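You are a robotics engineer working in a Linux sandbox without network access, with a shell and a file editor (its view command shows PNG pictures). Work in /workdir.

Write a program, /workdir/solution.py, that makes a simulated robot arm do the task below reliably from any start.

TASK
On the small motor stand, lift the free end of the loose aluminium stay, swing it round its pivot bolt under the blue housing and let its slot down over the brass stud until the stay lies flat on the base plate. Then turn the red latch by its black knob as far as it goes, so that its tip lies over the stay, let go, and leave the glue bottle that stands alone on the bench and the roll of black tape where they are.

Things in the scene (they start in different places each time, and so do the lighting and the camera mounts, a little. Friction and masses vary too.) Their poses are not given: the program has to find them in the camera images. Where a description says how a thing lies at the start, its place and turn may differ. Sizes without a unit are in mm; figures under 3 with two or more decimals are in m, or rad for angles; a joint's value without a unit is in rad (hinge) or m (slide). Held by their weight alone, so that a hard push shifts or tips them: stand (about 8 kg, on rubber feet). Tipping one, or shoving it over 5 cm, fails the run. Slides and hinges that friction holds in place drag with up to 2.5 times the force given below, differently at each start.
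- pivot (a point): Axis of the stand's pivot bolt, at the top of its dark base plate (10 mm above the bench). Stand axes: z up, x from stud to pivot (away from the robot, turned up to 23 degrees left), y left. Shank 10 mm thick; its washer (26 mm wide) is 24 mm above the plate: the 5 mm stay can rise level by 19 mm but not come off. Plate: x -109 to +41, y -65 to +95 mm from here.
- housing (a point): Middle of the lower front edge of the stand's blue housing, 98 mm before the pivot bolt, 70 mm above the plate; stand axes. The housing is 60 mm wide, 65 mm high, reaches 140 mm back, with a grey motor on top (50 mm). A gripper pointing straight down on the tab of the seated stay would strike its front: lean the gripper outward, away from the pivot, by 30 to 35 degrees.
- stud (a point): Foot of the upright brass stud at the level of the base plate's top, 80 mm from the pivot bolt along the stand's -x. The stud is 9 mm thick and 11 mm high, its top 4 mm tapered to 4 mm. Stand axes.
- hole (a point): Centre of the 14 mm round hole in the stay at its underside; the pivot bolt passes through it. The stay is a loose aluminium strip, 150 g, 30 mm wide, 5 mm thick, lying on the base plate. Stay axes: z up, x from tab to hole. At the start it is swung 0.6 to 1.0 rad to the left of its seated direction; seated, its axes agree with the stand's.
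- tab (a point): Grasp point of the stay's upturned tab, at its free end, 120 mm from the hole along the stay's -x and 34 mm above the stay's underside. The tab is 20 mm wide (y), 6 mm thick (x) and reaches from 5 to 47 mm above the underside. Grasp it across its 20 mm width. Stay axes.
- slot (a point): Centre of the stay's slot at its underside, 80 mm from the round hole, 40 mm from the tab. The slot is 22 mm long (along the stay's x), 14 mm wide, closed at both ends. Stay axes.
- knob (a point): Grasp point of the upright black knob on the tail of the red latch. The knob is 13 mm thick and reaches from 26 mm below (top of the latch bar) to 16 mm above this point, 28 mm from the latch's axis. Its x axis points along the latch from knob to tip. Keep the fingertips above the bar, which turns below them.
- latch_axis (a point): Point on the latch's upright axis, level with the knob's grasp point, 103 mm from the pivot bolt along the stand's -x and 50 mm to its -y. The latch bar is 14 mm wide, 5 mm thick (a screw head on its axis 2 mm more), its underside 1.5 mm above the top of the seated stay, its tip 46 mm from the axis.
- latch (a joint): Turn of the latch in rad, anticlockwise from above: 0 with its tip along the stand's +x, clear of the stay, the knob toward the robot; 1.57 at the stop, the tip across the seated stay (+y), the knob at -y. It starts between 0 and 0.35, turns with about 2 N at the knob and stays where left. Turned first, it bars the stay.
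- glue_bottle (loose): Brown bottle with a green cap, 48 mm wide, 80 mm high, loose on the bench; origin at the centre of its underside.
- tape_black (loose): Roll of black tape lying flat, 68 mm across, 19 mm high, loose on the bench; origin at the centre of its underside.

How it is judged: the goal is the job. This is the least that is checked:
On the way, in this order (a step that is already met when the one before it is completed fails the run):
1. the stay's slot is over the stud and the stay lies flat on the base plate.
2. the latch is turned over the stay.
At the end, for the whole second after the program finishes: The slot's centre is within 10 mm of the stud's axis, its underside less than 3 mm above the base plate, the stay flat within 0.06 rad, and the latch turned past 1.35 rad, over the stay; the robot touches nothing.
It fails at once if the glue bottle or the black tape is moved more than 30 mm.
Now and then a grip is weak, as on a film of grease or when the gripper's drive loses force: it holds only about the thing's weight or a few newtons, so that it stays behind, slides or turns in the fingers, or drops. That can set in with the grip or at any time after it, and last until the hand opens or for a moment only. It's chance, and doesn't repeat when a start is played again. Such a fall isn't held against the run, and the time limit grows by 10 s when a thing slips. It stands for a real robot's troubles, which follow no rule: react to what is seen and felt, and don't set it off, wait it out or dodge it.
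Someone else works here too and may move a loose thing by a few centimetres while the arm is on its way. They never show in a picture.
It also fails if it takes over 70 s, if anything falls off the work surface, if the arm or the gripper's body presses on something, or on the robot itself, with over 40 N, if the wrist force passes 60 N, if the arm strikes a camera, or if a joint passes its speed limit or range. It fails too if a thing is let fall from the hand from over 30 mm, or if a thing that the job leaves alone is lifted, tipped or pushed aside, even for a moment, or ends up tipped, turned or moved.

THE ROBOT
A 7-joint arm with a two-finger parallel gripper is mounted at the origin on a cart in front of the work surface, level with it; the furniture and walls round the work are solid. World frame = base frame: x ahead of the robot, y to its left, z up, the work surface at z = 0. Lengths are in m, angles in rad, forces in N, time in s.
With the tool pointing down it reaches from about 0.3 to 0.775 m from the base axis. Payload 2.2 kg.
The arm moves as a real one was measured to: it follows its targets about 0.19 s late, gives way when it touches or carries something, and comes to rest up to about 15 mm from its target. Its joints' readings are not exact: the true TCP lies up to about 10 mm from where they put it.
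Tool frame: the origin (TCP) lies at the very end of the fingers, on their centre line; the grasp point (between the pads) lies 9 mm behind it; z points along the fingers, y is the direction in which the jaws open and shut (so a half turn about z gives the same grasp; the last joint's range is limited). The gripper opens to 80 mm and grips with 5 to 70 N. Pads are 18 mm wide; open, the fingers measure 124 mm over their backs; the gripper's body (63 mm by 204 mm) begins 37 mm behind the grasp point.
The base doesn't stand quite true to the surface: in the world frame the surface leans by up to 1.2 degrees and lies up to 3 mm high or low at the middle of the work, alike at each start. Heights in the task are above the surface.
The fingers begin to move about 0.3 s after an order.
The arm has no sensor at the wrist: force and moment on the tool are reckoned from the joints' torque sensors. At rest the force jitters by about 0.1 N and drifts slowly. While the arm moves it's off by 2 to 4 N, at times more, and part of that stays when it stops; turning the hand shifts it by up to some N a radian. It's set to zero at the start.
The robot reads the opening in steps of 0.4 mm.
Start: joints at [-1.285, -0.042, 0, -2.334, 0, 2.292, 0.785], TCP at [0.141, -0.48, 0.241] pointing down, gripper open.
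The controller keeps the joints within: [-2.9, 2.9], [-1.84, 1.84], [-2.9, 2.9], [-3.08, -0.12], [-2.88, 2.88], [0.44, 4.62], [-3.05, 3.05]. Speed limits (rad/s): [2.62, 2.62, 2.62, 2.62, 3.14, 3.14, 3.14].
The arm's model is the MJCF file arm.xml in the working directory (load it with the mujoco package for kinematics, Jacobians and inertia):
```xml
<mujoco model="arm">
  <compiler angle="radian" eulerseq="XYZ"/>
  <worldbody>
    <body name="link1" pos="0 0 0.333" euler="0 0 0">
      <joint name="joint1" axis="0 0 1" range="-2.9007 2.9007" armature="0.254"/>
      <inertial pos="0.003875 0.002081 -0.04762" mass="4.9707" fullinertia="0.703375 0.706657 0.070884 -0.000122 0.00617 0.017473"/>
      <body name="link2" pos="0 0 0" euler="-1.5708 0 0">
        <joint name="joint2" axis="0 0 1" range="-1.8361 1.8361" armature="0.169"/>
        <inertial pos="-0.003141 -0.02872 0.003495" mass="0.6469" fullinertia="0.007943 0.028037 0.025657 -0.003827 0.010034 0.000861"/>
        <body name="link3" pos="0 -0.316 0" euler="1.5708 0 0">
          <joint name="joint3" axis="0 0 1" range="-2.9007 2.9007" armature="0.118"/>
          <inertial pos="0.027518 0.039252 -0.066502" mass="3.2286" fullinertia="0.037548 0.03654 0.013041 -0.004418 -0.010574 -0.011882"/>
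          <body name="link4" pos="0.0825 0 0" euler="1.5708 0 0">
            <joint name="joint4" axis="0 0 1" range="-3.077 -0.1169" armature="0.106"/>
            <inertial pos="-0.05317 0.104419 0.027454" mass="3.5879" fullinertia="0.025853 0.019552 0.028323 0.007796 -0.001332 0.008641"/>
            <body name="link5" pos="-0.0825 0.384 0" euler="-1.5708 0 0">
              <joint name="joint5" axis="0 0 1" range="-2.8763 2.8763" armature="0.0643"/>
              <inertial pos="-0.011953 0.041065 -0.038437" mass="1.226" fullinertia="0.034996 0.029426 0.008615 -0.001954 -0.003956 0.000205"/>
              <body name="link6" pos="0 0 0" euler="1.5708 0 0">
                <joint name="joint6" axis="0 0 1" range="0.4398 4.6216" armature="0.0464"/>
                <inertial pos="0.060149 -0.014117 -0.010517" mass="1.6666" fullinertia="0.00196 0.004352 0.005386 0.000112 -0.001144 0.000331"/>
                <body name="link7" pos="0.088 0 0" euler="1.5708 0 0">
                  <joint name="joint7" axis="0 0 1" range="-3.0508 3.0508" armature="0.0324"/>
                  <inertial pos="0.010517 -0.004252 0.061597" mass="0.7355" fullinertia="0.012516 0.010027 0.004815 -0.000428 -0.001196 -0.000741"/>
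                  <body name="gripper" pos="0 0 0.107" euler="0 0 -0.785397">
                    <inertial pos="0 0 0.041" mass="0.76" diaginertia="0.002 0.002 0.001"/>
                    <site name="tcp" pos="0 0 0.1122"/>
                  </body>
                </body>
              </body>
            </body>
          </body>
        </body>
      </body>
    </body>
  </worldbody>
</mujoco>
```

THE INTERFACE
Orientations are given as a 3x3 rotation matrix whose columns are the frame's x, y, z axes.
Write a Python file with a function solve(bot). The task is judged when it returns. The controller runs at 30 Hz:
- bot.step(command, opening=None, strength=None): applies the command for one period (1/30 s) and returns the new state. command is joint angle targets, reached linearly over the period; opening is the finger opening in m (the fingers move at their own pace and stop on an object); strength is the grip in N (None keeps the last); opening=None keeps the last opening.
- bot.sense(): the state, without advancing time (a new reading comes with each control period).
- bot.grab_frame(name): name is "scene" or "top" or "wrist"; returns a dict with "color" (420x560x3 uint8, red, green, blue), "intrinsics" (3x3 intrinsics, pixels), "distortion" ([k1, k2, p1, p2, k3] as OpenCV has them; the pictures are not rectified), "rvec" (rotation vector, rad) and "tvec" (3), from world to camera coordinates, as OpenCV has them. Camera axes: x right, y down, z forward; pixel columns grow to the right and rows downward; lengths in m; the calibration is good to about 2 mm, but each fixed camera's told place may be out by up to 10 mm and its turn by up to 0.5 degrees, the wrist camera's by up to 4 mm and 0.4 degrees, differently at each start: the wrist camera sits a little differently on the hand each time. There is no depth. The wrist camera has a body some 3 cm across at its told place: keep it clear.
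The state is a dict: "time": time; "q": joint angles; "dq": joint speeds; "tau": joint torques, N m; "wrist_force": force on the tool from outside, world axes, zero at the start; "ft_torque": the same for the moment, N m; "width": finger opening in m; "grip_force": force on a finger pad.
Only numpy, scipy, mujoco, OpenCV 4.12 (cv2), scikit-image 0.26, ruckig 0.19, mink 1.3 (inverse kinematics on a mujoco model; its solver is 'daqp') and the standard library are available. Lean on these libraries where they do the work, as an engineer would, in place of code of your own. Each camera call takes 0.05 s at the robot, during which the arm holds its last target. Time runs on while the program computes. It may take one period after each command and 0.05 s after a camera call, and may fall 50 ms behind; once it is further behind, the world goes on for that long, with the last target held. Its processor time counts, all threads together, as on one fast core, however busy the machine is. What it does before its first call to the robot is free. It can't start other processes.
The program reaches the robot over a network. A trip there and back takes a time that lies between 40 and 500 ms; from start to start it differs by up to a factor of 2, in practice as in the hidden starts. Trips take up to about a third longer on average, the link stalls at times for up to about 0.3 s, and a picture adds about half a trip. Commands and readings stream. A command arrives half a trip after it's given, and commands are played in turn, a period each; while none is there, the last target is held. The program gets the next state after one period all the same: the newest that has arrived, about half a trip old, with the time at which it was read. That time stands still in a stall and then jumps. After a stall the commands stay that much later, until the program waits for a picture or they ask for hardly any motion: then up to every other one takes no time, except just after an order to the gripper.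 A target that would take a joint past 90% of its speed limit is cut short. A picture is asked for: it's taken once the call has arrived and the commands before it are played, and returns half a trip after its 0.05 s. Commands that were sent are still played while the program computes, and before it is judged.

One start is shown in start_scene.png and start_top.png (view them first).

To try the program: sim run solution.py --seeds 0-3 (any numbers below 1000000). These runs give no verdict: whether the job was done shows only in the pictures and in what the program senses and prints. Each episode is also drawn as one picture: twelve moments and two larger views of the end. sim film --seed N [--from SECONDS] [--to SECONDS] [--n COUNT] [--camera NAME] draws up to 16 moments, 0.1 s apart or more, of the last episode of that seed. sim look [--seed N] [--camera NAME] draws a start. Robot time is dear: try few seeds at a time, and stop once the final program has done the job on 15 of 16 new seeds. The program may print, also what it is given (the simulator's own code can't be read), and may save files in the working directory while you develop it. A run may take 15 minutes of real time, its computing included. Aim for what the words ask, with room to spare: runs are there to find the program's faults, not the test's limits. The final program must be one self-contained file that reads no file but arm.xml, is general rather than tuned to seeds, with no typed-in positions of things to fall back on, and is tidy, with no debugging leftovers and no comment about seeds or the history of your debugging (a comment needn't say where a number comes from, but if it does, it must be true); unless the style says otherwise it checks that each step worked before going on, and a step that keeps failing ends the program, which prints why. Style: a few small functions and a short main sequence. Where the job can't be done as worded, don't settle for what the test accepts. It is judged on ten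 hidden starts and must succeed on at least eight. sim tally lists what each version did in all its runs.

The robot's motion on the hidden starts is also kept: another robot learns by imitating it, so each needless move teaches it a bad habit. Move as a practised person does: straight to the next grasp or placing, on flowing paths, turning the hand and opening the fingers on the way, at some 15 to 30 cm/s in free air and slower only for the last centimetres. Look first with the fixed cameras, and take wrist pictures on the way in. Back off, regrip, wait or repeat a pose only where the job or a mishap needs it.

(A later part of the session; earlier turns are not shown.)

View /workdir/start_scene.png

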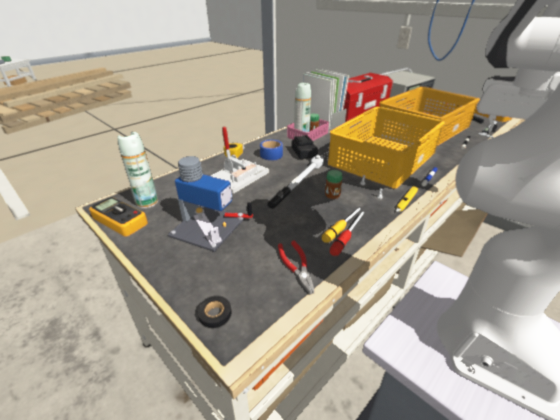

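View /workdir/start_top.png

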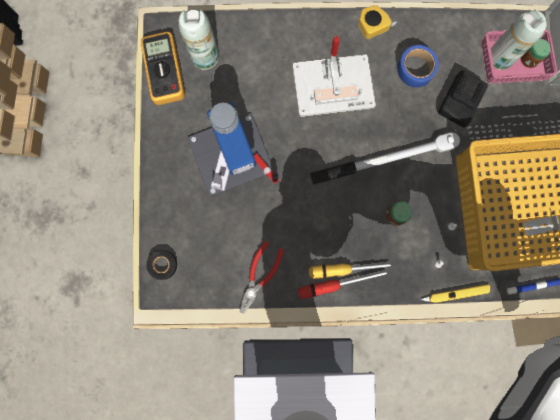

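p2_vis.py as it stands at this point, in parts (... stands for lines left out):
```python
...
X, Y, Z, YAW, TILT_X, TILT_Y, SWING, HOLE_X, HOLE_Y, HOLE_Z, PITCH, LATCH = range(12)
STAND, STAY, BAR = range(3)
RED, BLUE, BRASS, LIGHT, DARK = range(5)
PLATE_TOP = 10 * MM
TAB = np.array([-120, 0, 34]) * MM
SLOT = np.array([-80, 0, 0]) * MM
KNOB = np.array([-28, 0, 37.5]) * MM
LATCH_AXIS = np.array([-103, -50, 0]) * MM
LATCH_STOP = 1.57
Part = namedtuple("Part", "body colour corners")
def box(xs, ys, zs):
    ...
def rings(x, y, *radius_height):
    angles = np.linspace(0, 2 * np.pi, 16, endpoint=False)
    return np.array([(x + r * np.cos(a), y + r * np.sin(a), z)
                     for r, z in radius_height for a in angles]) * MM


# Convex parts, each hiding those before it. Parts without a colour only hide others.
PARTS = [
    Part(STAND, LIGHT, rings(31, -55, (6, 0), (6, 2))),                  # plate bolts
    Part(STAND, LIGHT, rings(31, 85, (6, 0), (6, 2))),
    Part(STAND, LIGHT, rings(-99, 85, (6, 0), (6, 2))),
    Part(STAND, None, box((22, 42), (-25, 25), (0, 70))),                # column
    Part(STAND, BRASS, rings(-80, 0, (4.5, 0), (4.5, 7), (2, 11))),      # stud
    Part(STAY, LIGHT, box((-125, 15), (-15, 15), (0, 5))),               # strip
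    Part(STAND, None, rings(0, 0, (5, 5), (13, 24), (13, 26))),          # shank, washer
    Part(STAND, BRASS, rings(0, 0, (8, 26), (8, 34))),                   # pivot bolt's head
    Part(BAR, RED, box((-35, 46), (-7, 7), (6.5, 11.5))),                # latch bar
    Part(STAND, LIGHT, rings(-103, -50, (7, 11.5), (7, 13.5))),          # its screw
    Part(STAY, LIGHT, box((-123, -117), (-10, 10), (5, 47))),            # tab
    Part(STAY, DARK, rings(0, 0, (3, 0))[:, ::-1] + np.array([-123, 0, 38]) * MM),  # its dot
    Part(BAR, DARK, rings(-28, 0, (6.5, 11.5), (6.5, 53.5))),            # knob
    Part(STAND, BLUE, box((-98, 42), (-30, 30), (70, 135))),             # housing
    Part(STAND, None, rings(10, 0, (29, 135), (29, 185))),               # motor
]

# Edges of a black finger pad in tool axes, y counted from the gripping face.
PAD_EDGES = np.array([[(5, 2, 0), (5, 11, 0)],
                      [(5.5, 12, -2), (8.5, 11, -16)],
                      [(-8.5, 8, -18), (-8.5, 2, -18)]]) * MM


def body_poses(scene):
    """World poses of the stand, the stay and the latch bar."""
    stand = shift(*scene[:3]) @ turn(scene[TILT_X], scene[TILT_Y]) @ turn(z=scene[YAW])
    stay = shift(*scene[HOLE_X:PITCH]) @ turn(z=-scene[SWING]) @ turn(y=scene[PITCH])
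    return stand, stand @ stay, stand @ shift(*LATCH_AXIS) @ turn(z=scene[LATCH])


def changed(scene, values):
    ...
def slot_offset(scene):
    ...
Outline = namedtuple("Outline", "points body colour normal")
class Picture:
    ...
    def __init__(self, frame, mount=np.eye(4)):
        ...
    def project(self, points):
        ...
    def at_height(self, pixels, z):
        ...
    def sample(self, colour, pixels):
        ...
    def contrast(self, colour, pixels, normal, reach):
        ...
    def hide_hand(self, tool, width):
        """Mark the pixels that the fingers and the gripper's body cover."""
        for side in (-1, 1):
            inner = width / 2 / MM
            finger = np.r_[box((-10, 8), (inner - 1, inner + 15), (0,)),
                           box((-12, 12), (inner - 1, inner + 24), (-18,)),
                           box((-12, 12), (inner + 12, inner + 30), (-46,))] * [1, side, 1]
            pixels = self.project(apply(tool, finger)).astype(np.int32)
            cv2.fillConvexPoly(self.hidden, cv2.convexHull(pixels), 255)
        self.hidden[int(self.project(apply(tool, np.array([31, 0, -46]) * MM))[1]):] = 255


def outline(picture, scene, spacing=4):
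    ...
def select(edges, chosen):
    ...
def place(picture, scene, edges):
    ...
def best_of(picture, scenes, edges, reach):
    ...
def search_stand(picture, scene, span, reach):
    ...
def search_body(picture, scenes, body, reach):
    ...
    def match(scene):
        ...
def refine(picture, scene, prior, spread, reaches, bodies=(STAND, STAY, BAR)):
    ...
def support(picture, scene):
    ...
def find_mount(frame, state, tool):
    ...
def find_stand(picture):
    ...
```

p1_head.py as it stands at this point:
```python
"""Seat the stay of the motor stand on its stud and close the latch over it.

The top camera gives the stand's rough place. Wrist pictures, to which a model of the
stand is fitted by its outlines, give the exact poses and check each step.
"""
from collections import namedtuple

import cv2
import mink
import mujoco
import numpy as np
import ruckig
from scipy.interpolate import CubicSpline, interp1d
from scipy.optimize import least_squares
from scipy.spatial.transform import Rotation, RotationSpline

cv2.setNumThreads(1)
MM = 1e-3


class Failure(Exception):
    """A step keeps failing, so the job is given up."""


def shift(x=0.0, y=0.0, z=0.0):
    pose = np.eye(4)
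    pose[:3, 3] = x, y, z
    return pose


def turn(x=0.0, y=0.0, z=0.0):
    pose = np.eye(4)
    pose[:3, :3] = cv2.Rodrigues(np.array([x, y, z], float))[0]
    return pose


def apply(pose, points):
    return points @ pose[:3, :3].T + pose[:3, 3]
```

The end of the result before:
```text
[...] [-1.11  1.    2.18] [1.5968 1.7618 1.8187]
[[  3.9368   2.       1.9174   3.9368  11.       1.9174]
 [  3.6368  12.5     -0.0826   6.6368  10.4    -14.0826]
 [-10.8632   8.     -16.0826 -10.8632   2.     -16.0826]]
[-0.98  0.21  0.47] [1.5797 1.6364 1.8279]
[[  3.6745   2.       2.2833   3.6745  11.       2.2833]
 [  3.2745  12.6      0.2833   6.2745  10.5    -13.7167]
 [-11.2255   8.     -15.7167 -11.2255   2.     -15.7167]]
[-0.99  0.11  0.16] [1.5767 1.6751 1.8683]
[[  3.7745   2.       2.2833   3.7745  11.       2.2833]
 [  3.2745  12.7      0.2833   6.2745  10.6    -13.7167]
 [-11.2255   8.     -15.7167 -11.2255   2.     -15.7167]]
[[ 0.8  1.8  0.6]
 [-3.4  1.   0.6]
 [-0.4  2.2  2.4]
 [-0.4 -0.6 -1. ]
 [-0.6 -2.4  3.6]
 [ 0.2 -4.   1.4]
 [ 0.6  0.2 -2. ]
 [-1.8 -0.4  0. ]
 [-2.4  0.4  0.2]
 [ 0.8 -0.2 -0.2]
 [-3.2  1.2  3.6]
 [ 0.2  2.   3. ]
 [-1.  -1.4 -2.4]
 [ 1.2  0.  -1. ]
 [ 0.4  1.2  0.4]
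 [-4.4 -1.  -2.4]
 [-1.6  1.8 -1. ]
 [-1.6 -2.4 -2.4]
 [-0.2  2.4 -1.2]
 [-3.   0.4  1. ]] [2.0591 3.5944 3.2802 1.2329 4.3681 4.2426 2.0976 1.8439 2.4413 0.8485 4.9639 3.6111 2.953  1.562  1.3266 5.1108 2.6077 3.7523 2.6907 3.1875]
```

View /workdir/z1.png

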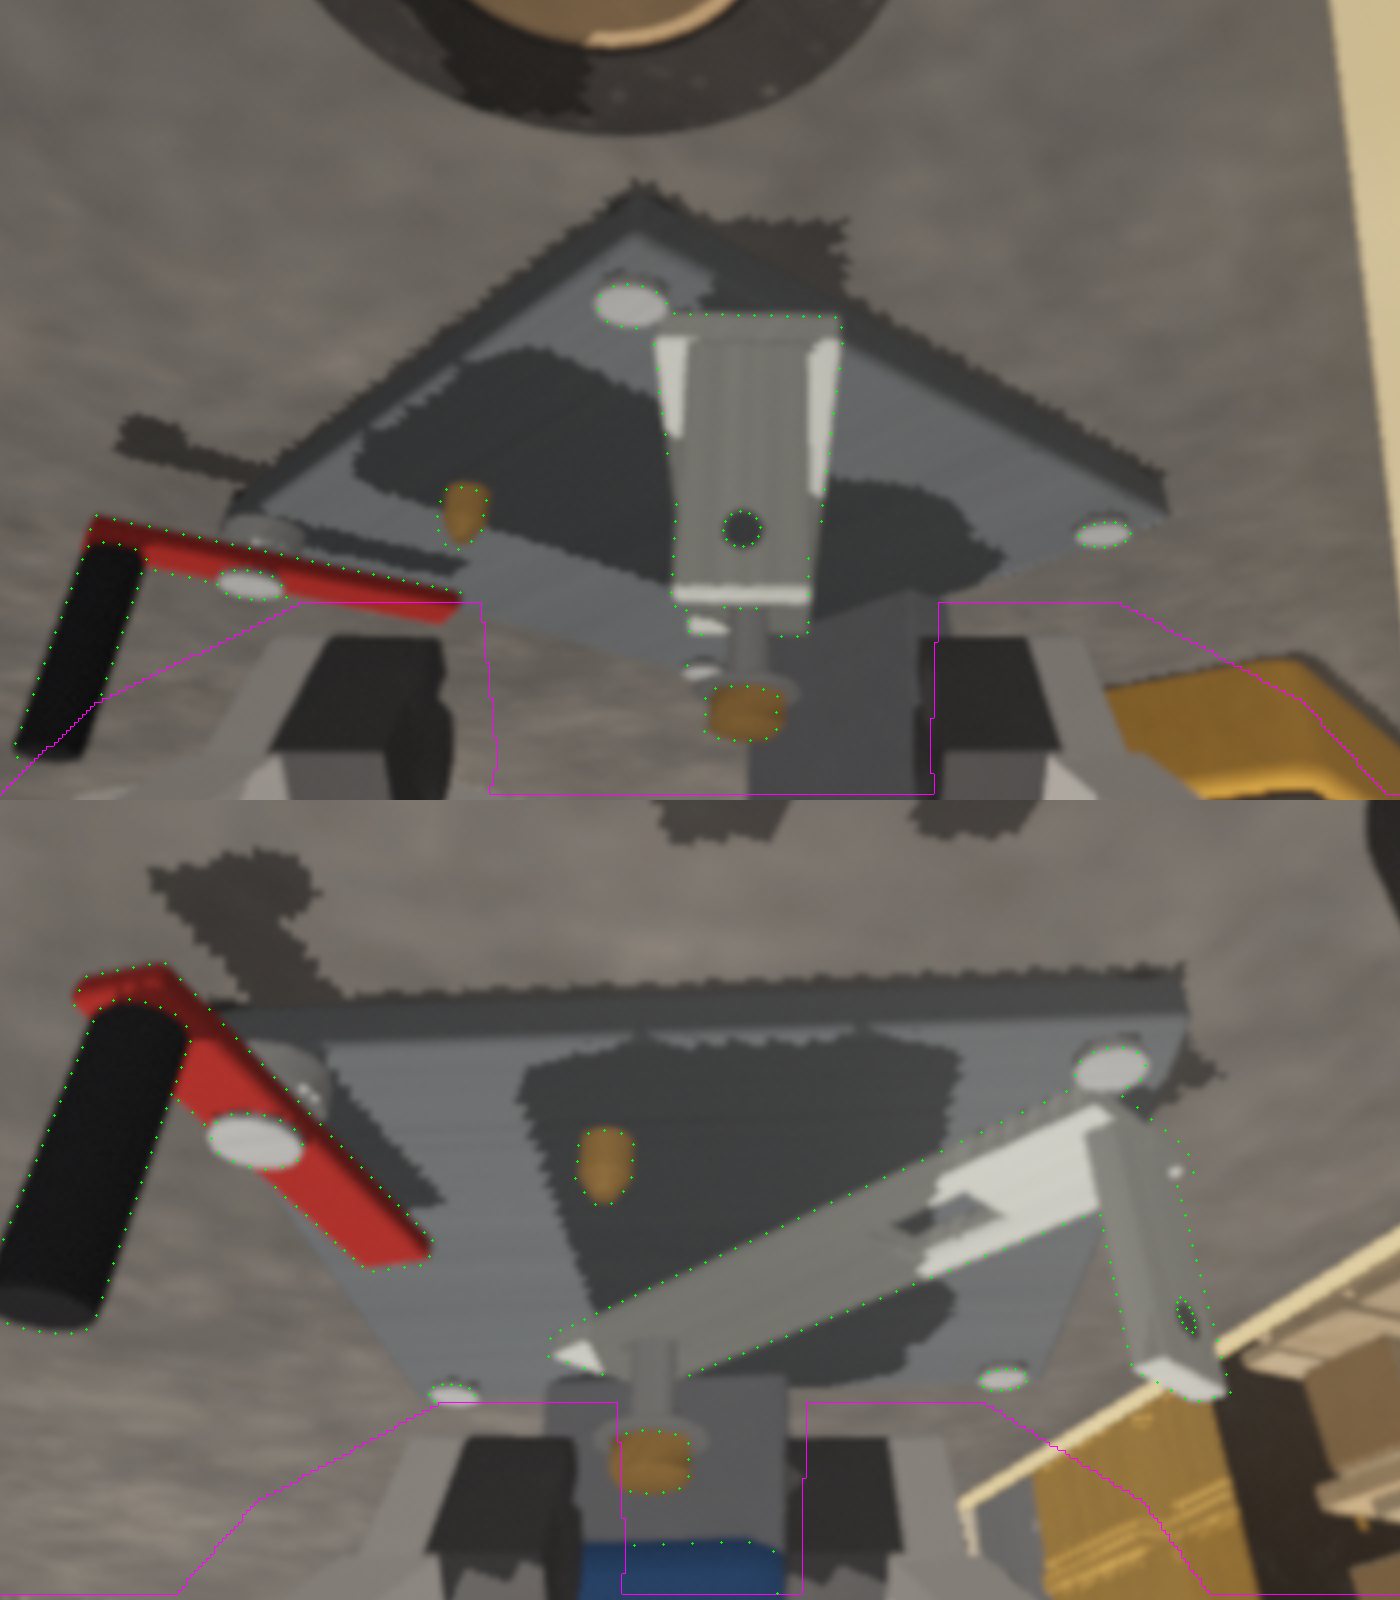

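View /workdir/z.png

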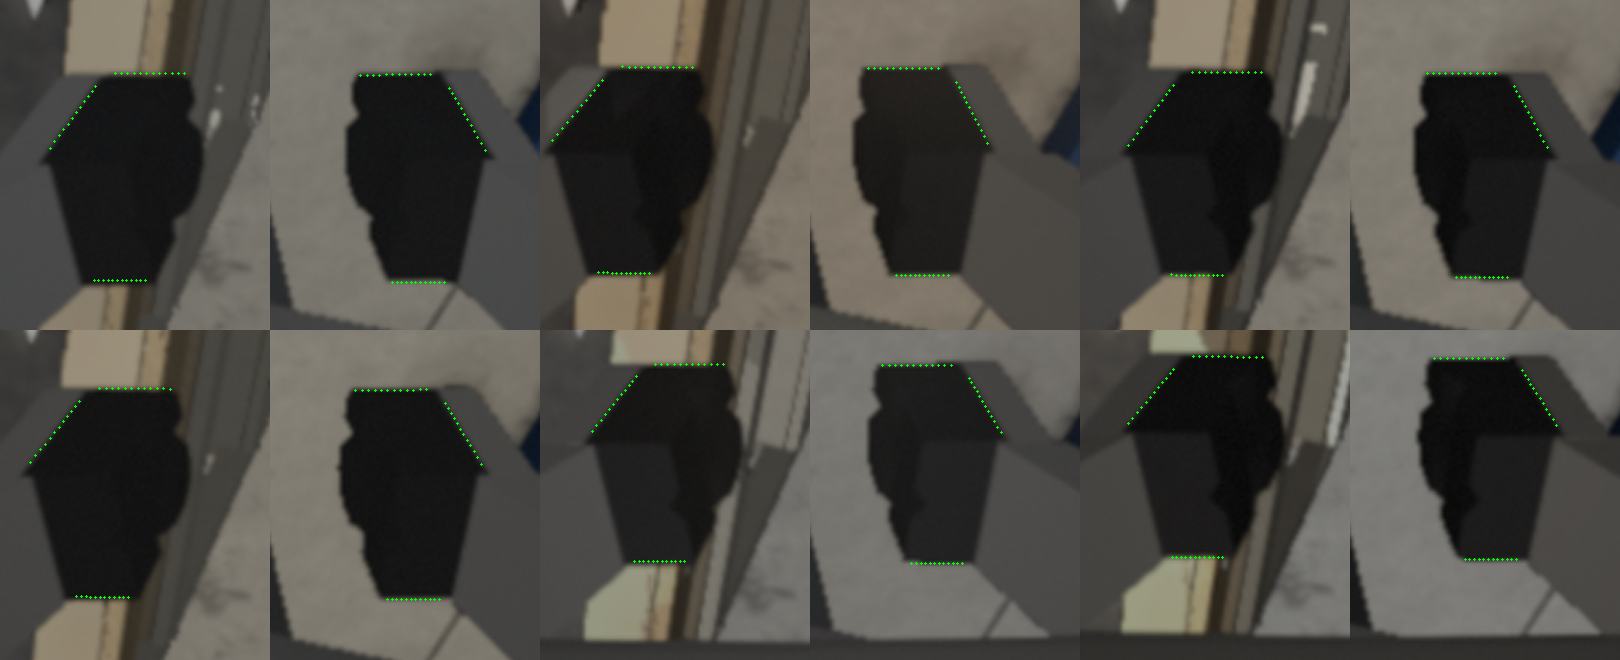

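```bash
cd /workdir; python - <<'E'
s=open('p2_vis.py').read()
a=s.index('    Part(STAND, LIGHT, rings(31, -55');b=s.index('def body_poses')
s=s[:a]+'''    Part(STAND, LIGHT, rings(31.5, -55, (5.5, 0), (5.5, 1.3))),          # plate bolts
    Part(STAND, LIGHT, rings(31.5, 84.5, (5.5, 0), (5.5, 1.3))),
    Part(STAND, LIGHT, rings(-98.5, 84.5, (5.5, 0), (5.5, 1.3))),
    Part(STAND, None, box((22, 42), (-25, 25), (0, 70))),                # column
    Part(STAND, BRASS, rings(-80, 0, (4.5, 0), (4.5, 7), (2, 11))),      # stud
    Part(STAY, LIGHT, box((-125, 19), (-15, 15), (0, 5))),               # strip
    Part(STAND, None, rings(0, 0, (5, 5), (13, 24), (13, 26))),          # shank and washer
    Part(STAND, BRASS, rings(0, 0, (8.7, 25.5), (8.7, 33))),             # pivot bolt's head
    Part(BAR, RED, box((-34.5, 46), (-6.3, 6.3), (6.5, 11.5))),          # latch bar
    Part(STAND, LIGHT, rings(-103, -50, (6.7, 11.5), (6.7, 13.5))),      # screw head
    Part(STAY, LIGHT, box((-123, -117), (-10, 10), (5, 47))),            # tab
    Part(STAY, DARK, rings(36.7, 0, (2.8, -123))[:, ::-1]),              # dot on the tab
    Part(BAR, DARK, rings(-28, 0, (6.3, 11.5), (6.3, 53.5))),            # knob
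    Part(STAND, BLUE, box((-97, 41), (-29, 29), (71, 134))),             # housing
    Part(STAND, None, rings(10, 0, (29, 135), (29, 185))),               # motor
]

# Three edges of a black finger pad in tool axes, y counted from the gripping face.
PAD_EDGES = np.array([[(5.5, 2, 0), (5.5, 10, 0)],
                      [(5.1, 11.4, -2), (8, 9.3, -15.6)],
                      [(-9, 7, -17.6), (-9, 2, -17.6)]]) * MM


'''+s[b:]
s=s.replace('box((-10, 8), (inner - 1, inner + 15), (0,))','box((-9, 6.5), (inner, inner + 18), (0,))').replace('(inner - 1, inner + 24), (-18,)','(inner, inner + 23), (-18,)')
s+='''def locate(picture, expected, doubt, stays, latches):
    """Fit the scene to a wrist picture.

    The stand lies within `doubt` of the expected place. The stay and the latch are each
    near one of the listed guesses.
    """
    spread = np.array([doubt, doubt, doubt / 2, 0.04, 0.01, 0.01,
                       0.2, 1.5 * MM, 1.5 * MM, 1e-4, 0.05, 0.2])
    scene = search_stand(picture, expected, doubt, 4)
    scene = search_body(picture, [changed(scene, guess) for guess in latches], BAR, 4)
    scene = refine(picture, scene, scene, spread, (8, 5, 3), (STAND, BAR))
    scene = search_body(picture, [changed(scene, guess) for guess in stays], STAY, 4)
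    spread[HOLE_Z] += scene[HOLE_Z] / 3
    prior = changed(scene, {HOLE_X: 0, HOLE_Y: 0, TILT_X: expected[TILT_X], TILT_Y: expected[TILT_Y]})
    return refine(picture, scene, prior, spread, (8, 5, 3, 2))


'''
open('p2_vis.py','w').write(s)
E
cat > p3_arm.py <<'E'
# ---------------------------------------------------------------- the arm

PERIOD = 1 / 30
FINGER_DELAY = 0.3

# The arm's give, fitted to recorded motion: springs and dampers in the joints and at the
# hand, friction in the joints, and a weight at the hand that the controller leaves out.
JOINT_SPRING = np.diag([37, 29, 42, 24, 24, 21, 10])
JOINT_DAMPER = np.diag([5.4, 5.7, 5.5, 5.8, 2.7, 2.4, 1.3])
HAND_SPRING = np.diag([370] * 3 + [12] * 3)
HAND_DAMPER = np.diag([38] * 3 + [1.8] * 3)
FRICTION = np.array([0.75, 1.1, 0.65, 0.55, 0.58, 0.55, 0.26])
HAND_WEIGHT = 2.0

# A tool pose, and the posture near which the joints should be there.
Waypoint = namedtuple("Waypoint", "pose posture")


class Kinematics:
    def __init__(self):
        self.model = mujoco.MjModel.from_xml_path("arm.xml")
        self.config = mink.Configuration(self.model)
        self.task = mink.FrameTask("tcp", "site", position_cost=1.0, orientation_cost=0.3)
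        self.damping = mink.DampingTask(self.model, cost=0.01)
        self.limits = [mink.ConfigurationLimit(self.model, min_distance_from_limits=0.08)]

    def pose(self, q):
        self.config.update(q)
        return self.config.get_transform_frame_to_world("tcp", "site").as_matrix()

    def jacobian(self, q):
        self.config.update(q)
        jacobian = np.zeros((6, 7))
        mujoco.mj_jacSite(self.model, self.config.data, jacobian[:3], jacobian[3:], 0)
        return jacobian

    def inertia(self, q):
        self.config.update(q)
        return self.config.get_inertia_matrix()

    def solve(self, pose, posture):
        """Joint angles for a tool pose, near the given posture."""
        self.config.update(posture)
        self.task.set_target(mink.SE3.from_matrix(pose))
        for _ in range(40):
            step = mink.solve_ik(self.config, [self.task, self.damping], 1.0, "daqp", limits=self.limits)
            self.config.integrate_inplace(step, 1.0)
            if np.abs(step).max() < 1e-3:
                break
        if np.linalg.norm(self.task.compute_error(self.config)[:3]) > 3 * MM:
            raise Failure("a pose of the hand is out of reach")
        return self.config.q.copy()

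    def postures(self, start, poses):
        """One posture for each pose, chosen together so that the joints move little."""
        count = len(poses)
        effort = np.array([1.5, 1.5, 1.5, 1.5, 0.7, 0.7, 0.5])
        steps = np.kron(np.eye(count) - np.eye(count, k=-1), np.diag(effort))
        steps[:7] *= 0.15
        weight = np.array([30] * 3 + [10] * 3)[:, None]
        poses = np.array(poses)

        def residual(x):
            reached = np.array([self.pose(q) for q in x.reshape(-1, 7)])
            twist = Rotation.from_matrix(reached[:, :3, :3] @ poses[:, :3, :3].transpose(0, 2, 1))
            miss = np.c_[reached[:, :3, 3] - poses[:, :3, 3], twist.as_rotvec()] * weight.T
            return np.r_[miss.ravel(), steps @ (x - np.tile(start, count))]

        def jacobian(x):
            return np.r_[block_diag(*(weight * self.jacobian(q) for q in x.reshape(-1, 7))), steps]

        bounds = np.tile(self.model.jnt_range.T + [[0.2], [-0.2]], count)
        wrist_rolled = np.linspace([0.1, 0.6, 0.3, -2.1, -1.4, 2.4, 0], [0.2, 0.8, -0.2, -1.7, -2.4, 3.8, -1], count)
        elbow_out = np.linspace([1.3, 0.8, -0.8, -2.3, -0.4, 3.0, -0.7], [0.7, 1.1, -1, -1.9, -1.4, 4.2, -1.5], count)
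        fits = [least_squares(residual, guess.ravel(), jacobian, bounds, max_nfev=15)
                for guess in (wrist_rolled, elbow_out)]
        return min(fits, key=lambda fit: fit.cost).x.reshape(-1, 7)


class Arm:
    """Smooth tool paths, with targets that make up for the arm's lag, friction and sag."""

    def __init__(self, bot):
        self.kin = Kinematics()
        self.bot = bot
        self.state = bot.sense()
        self.q = np.array(self.state["q"])
        self.sliding = np.zeros(7)
        self.payload = 0.0

    def measured_pose(self):
        return self.kin.pose(self.state["q"])

    def step(self, q, dq=np.zeros(7), ddq=np.zeros(7), **gripper):
        self.sliding = (self.sliding + (q - self.q) / 0.003).clip(-1, 1)
        self.q = q
        jacobian = self.kin.jacobian(q)
        spring = JOINT_SPRING + jacobian.T @ HAND_SPRING @ jacobian
        damper = JOINT_DAMPER + jacobian.T @ HAND_DAMPER @ jacobian
        torque = (self.kin.inertia(q) @ ddq + damper @ dq + FRICTION * self.sliding
                  + jacobian[2] * (HAND_WEIGHT + self.payload))
        self.state = self.bot.step(q + np.linalg.solve(spring, torque), **gripper)

    def joint_path(self, waypoints):
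        """A spline from here through the waypoints, over a length that counts turning too."""
        poses = np.array([self.kin.pose(self.q)] + [w.pose for w in waypoints])
        postures = np.array([self.q] + [w.posture for w in waypoints])
        knots = path_length(poses, np.zeros_like(postures))
        positions = CubicSpline(knots, poses[:, :3, 3], bc_type="natural")
        rotations = RotationSpline(knots, Rotation.from_matrix(poses[:, :3, :3]))
        along = np.linspace(0, knots[-1], 14)
        poses = np.tile(np.eye(4), (len(along), 1, 1))
        poses[:, :3, 3], poses[:, :3, :3] = positions(along), rotations(along).as_matrix()
        postures = CubicSpline(knots, postures, bc_type="natural")(along)
        joints = np.array([self.q] + [self.kin.solve(*goal) for goal in zip(poses[1:], postures[1:])])
        return CubicSpline(path_length(poses, joints), joints)

    def move(self, waypoints, speed, abort=lambda: False, force_limit=15, opening=None, grip=None):
        """Pass through the waypoints; False if a collision or `abort` cut the move short.

        The fingers go to `opening` on the way, or close with force `grip` on arrival.
        """
        path = self.joint_path(waypoints)
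        profile = speed_profile(path.x[-1], speed)
        unloaded = np.array(self.state["wrist_force"])
        for time in np.arange(PERIOD, profile.duration + PERIOD, PERIOD):
            (s,), (v,), (a,) = profile.at_time(min(time, profile.duration))
            closing = grip is not None and time > profile.duration - FINGER_DELAY + 2 * PERIOD
            self.step(path(s), path(s, 1) * v, path(s, 1) * a + path(s, 2) * v * v,
                      opening=0.0 if closing else opening, strength=grip if closing else None)
            if abort() or np.linalg.norm(self.state["wrist_force"] - unloaded) > force_limit:
                return False
        return True

    def holds(self, thickness):
        return abs(self.state["width"] - thickness) < 3 * MM

    def await_grip(self, thickness):
        """Wait for the closing fingers to stop; True if they have stopped on the part."""
        widths = []
        for _ in range(50):
            self.step(self.q)
            widths.append(self.state["width"])
            if len(widths) > 2 and widths[-3] - widths[-1] < 0.5 * MM and widths[-1] < thickness + 3 * MM:
                break
        return self.holds(thickness)

    def let_go(self, opening):
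        """Open the fingers, easing off whatever the hand is pressing on."""
        self.payload = 0.0
        for tick in range(50):
            easing = 0.25 * (tick * PERIOD > FINGER_DELAY / 2)
            self.step(self.q + easing * (self.state["q"] - self.q), opening=opening)
            if tick * PERIOD > FINGER_DELAY and self.state["width"] > opening - 6 * MM:
                break


def path_length(poses, joints):
    """Running length of a path; a radian of the hand counts as 12 cm, one of a joint as 15."""
    travel = np.linalg.norm(np.diff(poses[:, :3, 3], axis=0), axis=1)
    turned = Rotation.from_matrix(poses[1:, :3, :3] @ poses[:-1, :3, :3].transpose(0, 2, 1)).magnitude()
    jointwise = np.abs(np.diff(joints, axis=0)).max(1)
    return np.r_[0, np.cumsum(np.linalg.norm([travel, 0.12 * turned, 0.15 * jointwise], 4, axis=0) + 1e-6)]


def speed_profile(length, speed):
    request, profile = ruckig.InputParameter(1), ruckig.Trajectory(1)
    request.target_position = [length]
    request.max_velocity, request.max_acceleration, request.max_jerk = [speed], [2.2 * speed], [10 * speed]
    ruckig.Ruckig(1).calculate(request, profile)
    return profile


E
cat > p4_job.py <<'E'
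# ---------------------------------------------------------------- the job

TAB_WIDTH, KNOB_WIDTH = 20 * MM, 13 * MM
TAB_GRIP = 40
KNOB_GRIP = 12                 # light, so that the knob can turn between the pads
TAB_LEAN, KNOB_LEAN = 0.6, 0.35
HAND_TURN = 0.6                # the share of the latch's turn that the hand joins in
WIDE, NARROW = 44 * MM, 32 * MM    # openings; next to the knob only the narrow one fits
TAB_VIEW, KNOB_VIEW = 60 * MM, 45 * MM
STAY_WEIGHT = 1.5
TRIES = 4

FLAT = {HOLE_X: 0, HOLE_Y: 0, HOLE_Z: 0, PITCH: 0}
SEATED = {**FLAT, SWING: 0}
CARRIED = {**FLAT, HOLE_Z: 12 * MM, PITCH: 0.07}
LYING_ANYWHERE = ([{**FLAT, SWING: swing} for swing in np.r_[0, 0.25:1.5:0.05]]
                  + [{**FLAT, SWING: swing, PITCH: 0.125} for swing in np.r_[-0.2:0.25:0.05]])
TURNED_ANYHOW = [{LATCH: angle} for angle in np.r_[0:1.6:0.13]]


def grasp_pose(frame, lean, back):
    """The tool `back` short of gripping at a frame's origin, leaning toward its -x.

    The wrist camera is on the low side, clear of the housing and looking in under it.
    """
    return frame @ turn(y=np.pi - lean) @ shift(z=9 * MM - back)


def tab_pose(scene, back=0.0):
    return grasp_pose(body_poses(scene)[STAY] @ shift(*TAB), TAB_LEAN, back)


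def knob_pose(scene, back=0.0):
    frame = body_poses(scene)[BAR] @ shift(*KNOB) @ turn(z=(HAND_TURN - 1) * scene[LATCH])
    return grasp_pose(frame, KNOB_LEAN, back)


def is_seated(scene):
    offset = slot_offset(scene)
    return np.linalg.norm(offset[:2]) < 7 * MM and offset[2] < 3 * MM


class Job:
    """The arm, what it knows of the scene, and the steps of the job."""

    def __init__(self, bot):
        self.bot = bot
        self.arm = Arm(bot)
        self.scene = find_stand(Picture(bot.grab_frame("top")))
        self.mount = find_mount(bot.grab_frame("wrist"), self.arm.state, self.arm.measured_pose())
        swings, angles = np.linspace(1, 0, 4), np.linspace(0, LATCH_STOP, 3)
        postures = self.arm.kin.postures(
            self.arm.q, [tab_pose(changed(self.scene, {SWING: swing})) for swing in swings]
            + [knob_pose(changed(self.scene, {LATCH: angle})) for angle in angles])
        self.tab_posture = interp1d(swings, postures[:4], axis=0, fill_value="extrapolate")
        self.knob_posture = interp1d(angles, postures[4:], axis=0, fill_value="extrapolate")

    def at_tab(self, back=0.0, stay=None):
        scene = changed(self.scene, stay or FLAT)
        return Waypoint(tab_pose(scene, back), self.tab_posture(scene[SWING]))

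    def at_knob(self, back=0.0, angle=None):
        scene = self.scene if angle is None else changed(self.scene, {LATCH: angle})
        return Waypoint(knob_pose(scene, back), self.knob_posture(scene[LATCH]))

    def backed_off(self, distance):
        return Waypoint(self.arm.kin.pose(self.arm.q) @ shift(z=-distance), self.arm.q)

    def look(self, doubt=8 * MM, stays=LYING_ANYWHERE, latches=None):
        """Bring the scene up to date from a wrist picture."""
        for _ in range(TRIES):
            picture = Picture(self.bot.grab_frame("wrist"), self.mount)
            self.arm.state = self.bot.sense()
            picture.hide_hand(self.arm.measured_pose(), self.arm.state["width"])
            scene = locate(picture, self.scene, doubt, stays, latches or [{LATCH: self.scene[LATCH]}])
            if support(picture, scene)[[STAND, BAR]].min() > 0.5:
                self.scene = scene
                return
            doubt, latches = doubt + 15 * MM, TURNED_ANYHOW
        raise Failure("the wrist camera does not show the stand where it should be")

    def travel_to_stay(self):
        """Cross the bench, staying above and short of the stand, and look at the stay."""
        kin, start, above = self.arm.kin, self.arm.q, self.at_tab(0.15)
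        above = Waypoint(above.pose, kin.solve(*above))
        route = []
        for share in (0.33, 0.67):
            posture = start + share * (above.posture - start)
            pose = kin.pose(posture)
            chord = (1 - share) * kin.pose(start) + share * above.pose
            pose[:3, 3] = (pose[:3, 3] + chord[:3, 3]) / 2
            route.append(Waypoint(pose, posture))
        if not self.arm.move(route + [above, self.at_tab(TAB_VIEW)], 0.32, force_limit=35, opening=WIDE):
            raise Failure("the arm ran into something on its way to the stand")
        self.look(doubt=30 * MM)

    def grasp_tab(self):
        lying = {PITCH: max(self.scene[PITCH], 0)}
        opening = WIDE if self.scene[SWING] > 0.2 else NARROW
        route = [self.at_tab(35 * MM, lying), self.at_tab(18 * MM, lying), self.at_tab(0, lying)]
        return (self.arm.move(route, 0.12, force_limit=10, opening=opening, grip=TAB_GRIP)
                and self.arm.await_grip(TAB_WIDTH))

    def swing_stay(self):
        """Lift the stay and swing it over the stud; True if the camera then sees it there."""
        start = self.scene[SWING]
        rise = {key: 0.6 * value for key, value in CARRIED.items()}
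        route = [self.at_tab(0, {**rise, SWING: 0.97 * start})] if start > 0.2 else []
        route += [self.at_tab(0, {**CARRIED, SWING: share * start}) for share in (0.8, 0.6, 0.4, 0.2, 0)
                  if start > 0.2 or share == 0]
        self.arm.payload = STAY_WEIGHT
        if not self.arm.move(route, 0.12, abort=lambda: not self.arm.holds(TAB_WIDTH)):
            return False
        self.look(stays=[{**CARRIED, SWING: swing} for swing in (-0.05, 0, 0.05)] + LYING_ANYWHERE)
        return self.arm.holds(TAB_WIDTH) and abs(self.scene[SWING]) < 0.15

    def lower_stay(self):
        """Let the slot down over the stud, allowing for how the tab sits in the fingers."""
        stand, stay, _ = body_poses(self.scene)
        seen = apply(stay, TAB) - apply(self.arm.measured_pose(), np.array([0, 0, -9 * MM]))
        aside, up = seen @ stand[:3, 1:3]
        route = [self.at_tab(0, {**SEATED, HOLE_Y: -aside, HOLE_Z: height - up, PITCH: pitch})
                 for height, pitch in ((8 * MM, 0.04), (-2 * MM, 0))]
        self.arm.payload = 0.0
        return self.arm.move(route, 0.06, force_limit=12)

    def seat_stay(self):
        for _ in range(TRIES):
            if self.grasp_tab() and self.swing_stay() and self.lower_stay():
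                self.arm.let_go(NARROW)
                self.arm.move([self.backed_off(20 * MM), self.backed_off(42 * MM), self.at_knob(KNOB_VIEW)], 0.2)
            else:
                print("the stay was missed, blocked or has slipped: taking it again")
                self.arm.let_go(NARROW)
                self.arm.move([self.backed_off(45 * MM)], 0.15, force_limit=30)
            self.look()
            if is_seated(self.scene):
                return
        raise Failure("the stay's slot does not go down over the stud")

    def turn_knob(self):
        """Take the knob round to the stop and a little beyond, which the arm's give absorbs."""
        route = [self.at_knob(30 * MM), self.at_knob(15 * MM), self.at_knob()]
        if not (self.arm.move(route, 0.12, force_limit=10, grip=KNOB_GRIP) and self.arm.await_grip(KNOB_WIDTH)):
            return
        arc = [self.at_knob(0, angle) for angle in np.linspace(self.scene[LATCH], LATCH_STOP, 6)[1:]]
        beyond = shift(*body_poses(self.scene)[STAND][:3, 0] * 10 * MM) @ arc[-1].pose
        self.arm.move(arc + [Waypoint(beyond, arc[-1].posture)], 0.11, force_limit=18,
                      abort=lambda: not self.arm.holds(KNOB_WIDTH))

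    def close_latch(self):
        for _ in range(TRIES):
            self.turn_knob()
            self.arm.let_go(NARROW)
            self.arm.move([self.backed_off(KNOB_VIEW)], 0.15, force_limit=30)
            self.look(stays=[SEATED], latches=TURNED_ANYHOW)
            if self.scene[LATCH] > LATCH_STOP - 0.08:
                return
            print(f"the latch stands at {self.scene[LATCH]:.2f} rad: turning it again")
        raise Failure("the latch does not reach its stop")


def solve(bot):
    try:
        job = Job(bot)
        job.travel_to_stay()
        job.seat_stay()
        job.close_latch()
        print(f"done: the stay is seated and the latch stands at {job.scene[LATCH]:.2f} rad")
    except Failure as failure:
        print("stopped:", failure)
E
sed -i 's/^from scipy.optimize/from scipy.linalg import block_diag\n&/' p1_head.py
cat > build.sh <<'E'
cat p1_head.py p2_vis.py p3_arm.py p4_job.py > solution.py
cat solution.py dbg.py > debug.py
E
cat > dbg.py <<'E'


import pickle as _p, os as _os, time as _t
_solve=solve
def solve(bot):
    np.set_printoptions(precision=4,suppress=True,linewidth=170)
    L=dict(steps=[],looks=[],ev=[])
    st=Arm.step
    def step(self,q,*a,**k):
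        st(self,q,*a,**k);L['steps'].append((q,self.state))
    Arm.step=step
    class B:
        step=staticmethod(bot.step);sense=staticmethod(bot.sense)
        def grab_frame(self,n):
            f=bot.grab_frame(n);L['last']=f;L.setdefault('frames',[]).append((n,f,bot.sense()));return f
    lk=Job.look
    def look(self,*a,**k):
        before=self.scene.copy();t0=_t.process_time()
        try: lk(self,*a,**k)
        finally: L['looks'].append((L['last'],self.arm.state,self.mount,before,self.scene.copy(),a,k))
        e=(self.arm.measured_pose()-self.arm.kin.pose(self.arm.q))[:3,3]*1e3
        s=self.scene*np.array([1e3]*3+[1]*4+[1e3]*3+[1,1])
        print('%.1f look'%self.arm.state['time'],' '.join(('%.1f' if i in(0,1,2,7,8,9) else '%.3f')%v for i,v in enumerate(s)),'slot',(slot_offset(self.scene)*1e3).round(1),'trk',e.round(1),'cpu %.2f'%(_t.process_time()-t0))
    Job.look=look
    mv=Arm.move
    def move(self,*a,**k):
        t=self.state['time'];r=mv(self,*a,**k);L['ev'].append((t,self.state['time'],r))
        if not r: print('%.1f move cut'%self.state['time'],self.state['width'],self.state['wrist_force'])
        return r
    Arm.move=move
    try: _solve(B())
    finally:
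        n=0
        while True:
            try: fd=open('/workdir/data/run%d.pkl'%n,'xb');break
            except FileExistsError: n+=1
        _p.dump(L,fd);fd.close();print('log',n)
E
sh build.sh
cat > off.py <<'E'
import solution as S,numpy as np,time,mujoco
from solution import *
np.set_printoptions(precision=2,suppress=True,linewidth=170)
q0=np.array([-1.285,-0.042,0,-2.334,0,2.292,0.785])
class Bot:
    def __init__(s): s.q=q0;s.w=.08;s.log=[];s.C=[]
    def sense(s): return dict(q=s.q,width=s.w,wrist_force=np.zeros(3),time=0)
    def grab_frame(s,n): return None
    def step(s,c,opening=None,strength=None):
        s.q=s.arm.q
        if opening is not None: s.w=opening if opening else (.02 if strength==TAB_GRIP else .013)
        s.log.append((s.q,s.w));s.C.append(c);return s.sense()
S.Picture=lambda *a:None;S.find_mount=lambda *a:None
def grid(xs,ys,zs,n): return np.array([(x,y,z) for x in np.linspace(*xs,n[0]) for y in np.linspace(*ys,n[1]) for z in np.linspace(*zs,n[2])])*MM
body=grid((-31.5,31.5),(-102,102),(-46,-110),(7,31,7));camp=np.array([[.0758,.005,-.091]])
def dbox(P,lo,hi): return np.linalg.norm(np.maximum(np.maximum(np.array(lo)*MM-P,P-np.array(hi)*MM),0),axis=1).min()*1e3
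rng=np.random.default_rng(1)
for it in range(24):
    sc=changed(np.zeros(12),{X:rng.uniform(.56,.71),Y:rng.uniform(.10,.28),Z:.01,YAW:rng.uniform(0,.4),SWING:rng.uniform(.6,1),LATCH:rng.uniform(0,.35)})
    S.find_stand=lambda p:sc
    b=Bot();t=time.time();j=Job(b);t=time.time()-t;b.arm=j.arm
    seq=iter([{}, {**CARRIED,SWING:0},SEATED,{LATCH:1.57}]);marks=[]
    def look(**k): j.scene=changed(j.scene,next(seq) or {X:j.scene[X]});marks.append(len(b.log))
    j.look=look
    try: j.travel_to_stay();j.seat_stay();j.close_latch()
    except Failure as e: print(e)
    Q=np.array([l[0] for l in b.log]);inv=np.linalg.inv(body_poses(sc)[0]);dh=[];dk=[];zmin=[];pos=[];zl=[]
    for q,w in b.log:
        T=j.arm.kin.pose(q);pos.append(T[:3,3]);zl.append(j.arm.kin.config.data.xpos[4:8,2].min());f=np.r_[grid((-10,10),(w*500,w*500+22),(-46,0),(3,3,6)),grid((-10,10),(-w*500,-w*500-22),(-46,0),(3,3,6))]
        P=apply(inv@T,np.r_[body,f,camp]);dh.append(min(dbox(P,(-98,-30,70),(42,30,135)),dbox(P,(-20,-30,70),(42,30,185))));zmin.append(apply(T,np.r_[body,camp])[:,2].min())
    dh=np.array(dh);C=np.array(b.C);v=np.linalg.norm(np.diff(pos,axis=0),axis=1)*30
    print(sc[[X,Y,YAW,SWING]],'plan %.2f T %.1f'%(t,len(Q)/30),'hous',np.array([d.min() for d in np.split(dh,marks[:-1])]).round(0),'z %.3f %.2f'%(min(zmin),min(zl)),'vq %.1f vc %.1f v %.2f'%(abs(np.diff(Q,axis=0)).max()*30,abs(np.diff(C,axis=0)).max()*30,v.max()),'jp %.1f'%abs(np.diff(Q[marks[0]:],axis=0)).sum(),'lim %.2f'%min((C-j.arm.kin.model.jnt_range[:,0]).min(),(j.arm.kin.model.jnt_range[:,1]-C).min()),Q[marks[1]])
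E
OMP_NUM_THREADS=1 python off.py
```

```text
[0.64 0.27 0.06 0.98] plan 0.06 T 16.4 hous [39.  6. 11. 17.] z 0.055 0.22 vq 1.3 vc 4.8 v 0.34 jp 11.8 lim 0.41 [ 1.07  0.68 -0.74 -2.16 -1.31  3.34 -0.5 ]
[0.62 0.25 0.16 0.82] plan 0.05 T 15.8 hous [52.  6. 11. 16.] z 0.055 0.22 vq 1.3 vc 3.4 v 0.34 jp 11.5 lim 0.43 [ 0.6   0.54 -0.29 -2.08 -2.2   3.18  0.08]
[0.67 0.2  0.13 0.92] plan 0.05 T 15.9 hous [59.  6. 11. 17.] z 0.055 0.22 vq 1.2 vc 4.0 v 0.34 jp 11.4 lim 0.36 [ 0.49  0.61 -0.29 -1.95 -2.26  3.26  0.09]
[0.63 0.12 0.16 0.68] plan 0.05 T 14.8 hous [46.  6. 11. 17.] z 0.055 0.22 vq 1.4 vc 3.9 v 0.34 jp 9.9 lim 0.09 [ 0.01  0.48  0.1  -2.15 -2.61  3.13  0.18]
[0.67 0.15 0.19 0.99] plan 0.05 T 15.5 hous [59.  6. 11. 19.] z 0.055 0.22 vq 1.1 vc 2.9 v 0.35 jp 10.6 lim 0.16 [ 0.16  0.58 -0.03 -1.96 -2.56  3.23  0.16]
[0.67 0.2  0.11 0.66] plan 0.05 T 15.2 hous [45.  6. 11. 19.] z 0.055 0.22 vq 1.1 vc 3.0 v 0.34 jp 10.2 lim 0.42 [ 0.52  0.61 -0.32 -1.97 -2.22  3.25  0.09]
[0.64 0.12 0.25 0.91] plan 0.05 T 15.0 hous [59.  6. 11. 19.] z 0.055 0.22 vq 1.3 vc 3.9 v 0.35 jp 10.1 lim 0.05 [-0.19  0.52  0.25 -2.11 -2.63  3.15  0.03]
[0.7  0.11 0.21 0.78] plan 0.05 T 15.4 hous [50.  6. 11. 16.] z 0.055 0.22 vq 1.2 vc 4.9 v 0.34 jp 11.1 lim 0.11 [-0.01  0.63  0.05 -1.87 -2.6   3.27  0.07]
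[0.66 0.25 0.24 0.7 ] plan 0.05 T 15.4 hous [47.  6. 11. 19.] z 0.055 0.22 vq 1.2 vc 3.1 v 0.34 jp 10.3 lim 0.36 [ 0.53  0.62 -0.26 -1.93 -2.3   3.26  0.1 ]
[0.64 0.19 0.3  0.66] plan 0.04 T 14.8 hous [45.  6. 11. 19.] z 0.055 0.22 vq 1.3 vc 2.9 v 0.34 jp 9.5 lim 0.08 [ 0.09  0.54  0.1  -2.05 -2.62  3.18  0.13]
[0.66 0.24 0.08 0.92] plan 0.06 T 16.5 hous [57.  6. 11. 17.] z 0.055 0.22 vq 1.3 vc 3.6 v 0.34 jp 12.8 lim 0.53 [ 0.85  0.68 -0.6  -1.98 -1.89  3.33 -0.03]
[0.57 0.25 0.34 0.95] plan 0.06 T 15.4 hous [57.  6. 11. 18.] z 0.055 0.22 vq 1.3 vc 4.4 v 0.35 jp 10.5 lim 0.13 [ 0.25  0.45  0.09 -2.21 -2.57  3.09  0.18]
[0.6  0.1  0.26 0.89] plan 0.05 T 14.7 hous [57.  6. 11. 19.] z 0.055 0.22 vq 1.8 vc 3.4 v 0.34 jp 10.0 lim 0.05 [-0.45  0.48  0.45 -2.25 -2.65  3.08 -0.06]
[0.6  0.14 0.26 0.92] plan 0.05 T 14.8 hous [58.  6. 11. 19.] z 0.055 0.22 vq 1.4 vc 2.9 v 0.35 jp 9.9 lim 0.05 [-0.22  0.46  0.32 -2.23 -2.64  3.08  0.05]
[0.58 0.19 0.36 0.77] plan 0.05 T 14.7 hous [49.  6. 11. 18.] z 0.055 0.22 vq 1.8 vc 5.3 v 0.33 jp 9.9 lim 0.03 [-0.21  0.46  0.38 -2.25 -2.64  3.07  0.02]
[0.56 0.22 0.37 0.93] plan 0.05 T 15.1 hous [58.  6. 11. 19.] z 0.055 0.22 vq 1.4 vc 3.4 v 0.35 jp 10.1 lim 0.04 [-0.05  0.43  0.31 -2.28 -2.62  3.05  0.09]
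[0.66 0.14 0.31 0.68] plan 0.05 T 14.6 hous [46.  6. 11. 19.] z 0.055 0.22 vq 1.4 vc 3.0 v 0.34 jp 9.8 lim 0.06 [-0.11  0.58  0.2  -2.   -2.63  3.21  0.  ]
[0.57 0.25 0.07 0.75] plan 0.05 T 15.1 hous [48.  6. 11. 17.] z 0.055 0.22 vq 1.3 vc 3.7 v 0.35 jp 10.6 lim 0.45 [ 0.28  0.41  0.12 -2.31 -1.98  2.92 -0.1 ]
[0.66 0.13 0.16 0.6 ] plan 0.05 T 15.0 hous [43.  6. 11. 17.] z 0.055 0.22 vq 1.2 vc 3.9 v 0.34 jp 9.9 lim 0.14 [ 0.13  0.55 -0.02 -2.01 -2.57  3.2   0.18]
[0.62 0.12 0.25 0.75] plan 0.06 T 14.6 hous [48.  6. 11. 19.] z 0.055 0.22 vq 1.6 vc 3.3 v 0.33 jp 9.6 lim 0.04 [-0.25  0.5   0.31 -2.16 -2.64  3.12  0.01]
[0.66 0.18 0.35 0.85] plan 0.05 T 15.1 hous [54.  6. 11. 19.] z 0.055 0.22 vq 1.2 vc 3.0 v 0.35 jp 10.3 lim 0.07 [-0.02  0.59  0.16 -1.97 -2.63  3.23  0.03]
[0.61 0.2  0.08 1.  ] plan 0.06 T 16.3 hous [39.  6. 11. 17.] z 0.055 0.22 vq 1.5 vc 5.3 v 0.35 jp 14.6 lim 0.46 [ 0.32  0.46 -0.06 -2.21 -2.15  3.06 -0.02]
[0.6  0.11 0.1  0.91] plan 0.05 T 15.0 hous [51.  6. 11. 19.] z 0.055 0.22 vq 1.3 vc 3.7 v 0.35 jp 10.4 lim 0.15 [-0.06  0.41  0.17 -2.28 -2.54  3.05  0.14]
[0.58 0.17 0.17 0.87] plan 0.06 T 15.1 hous [53.  6. 11. 18.] z 0.055 0.22 vq 1.3 vc 4.6 v 0.35 jp 11.0 lim 0.21 [ 0.01  0.4   0.19 -2.31 -2.47  3.02  0.1 ]
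```

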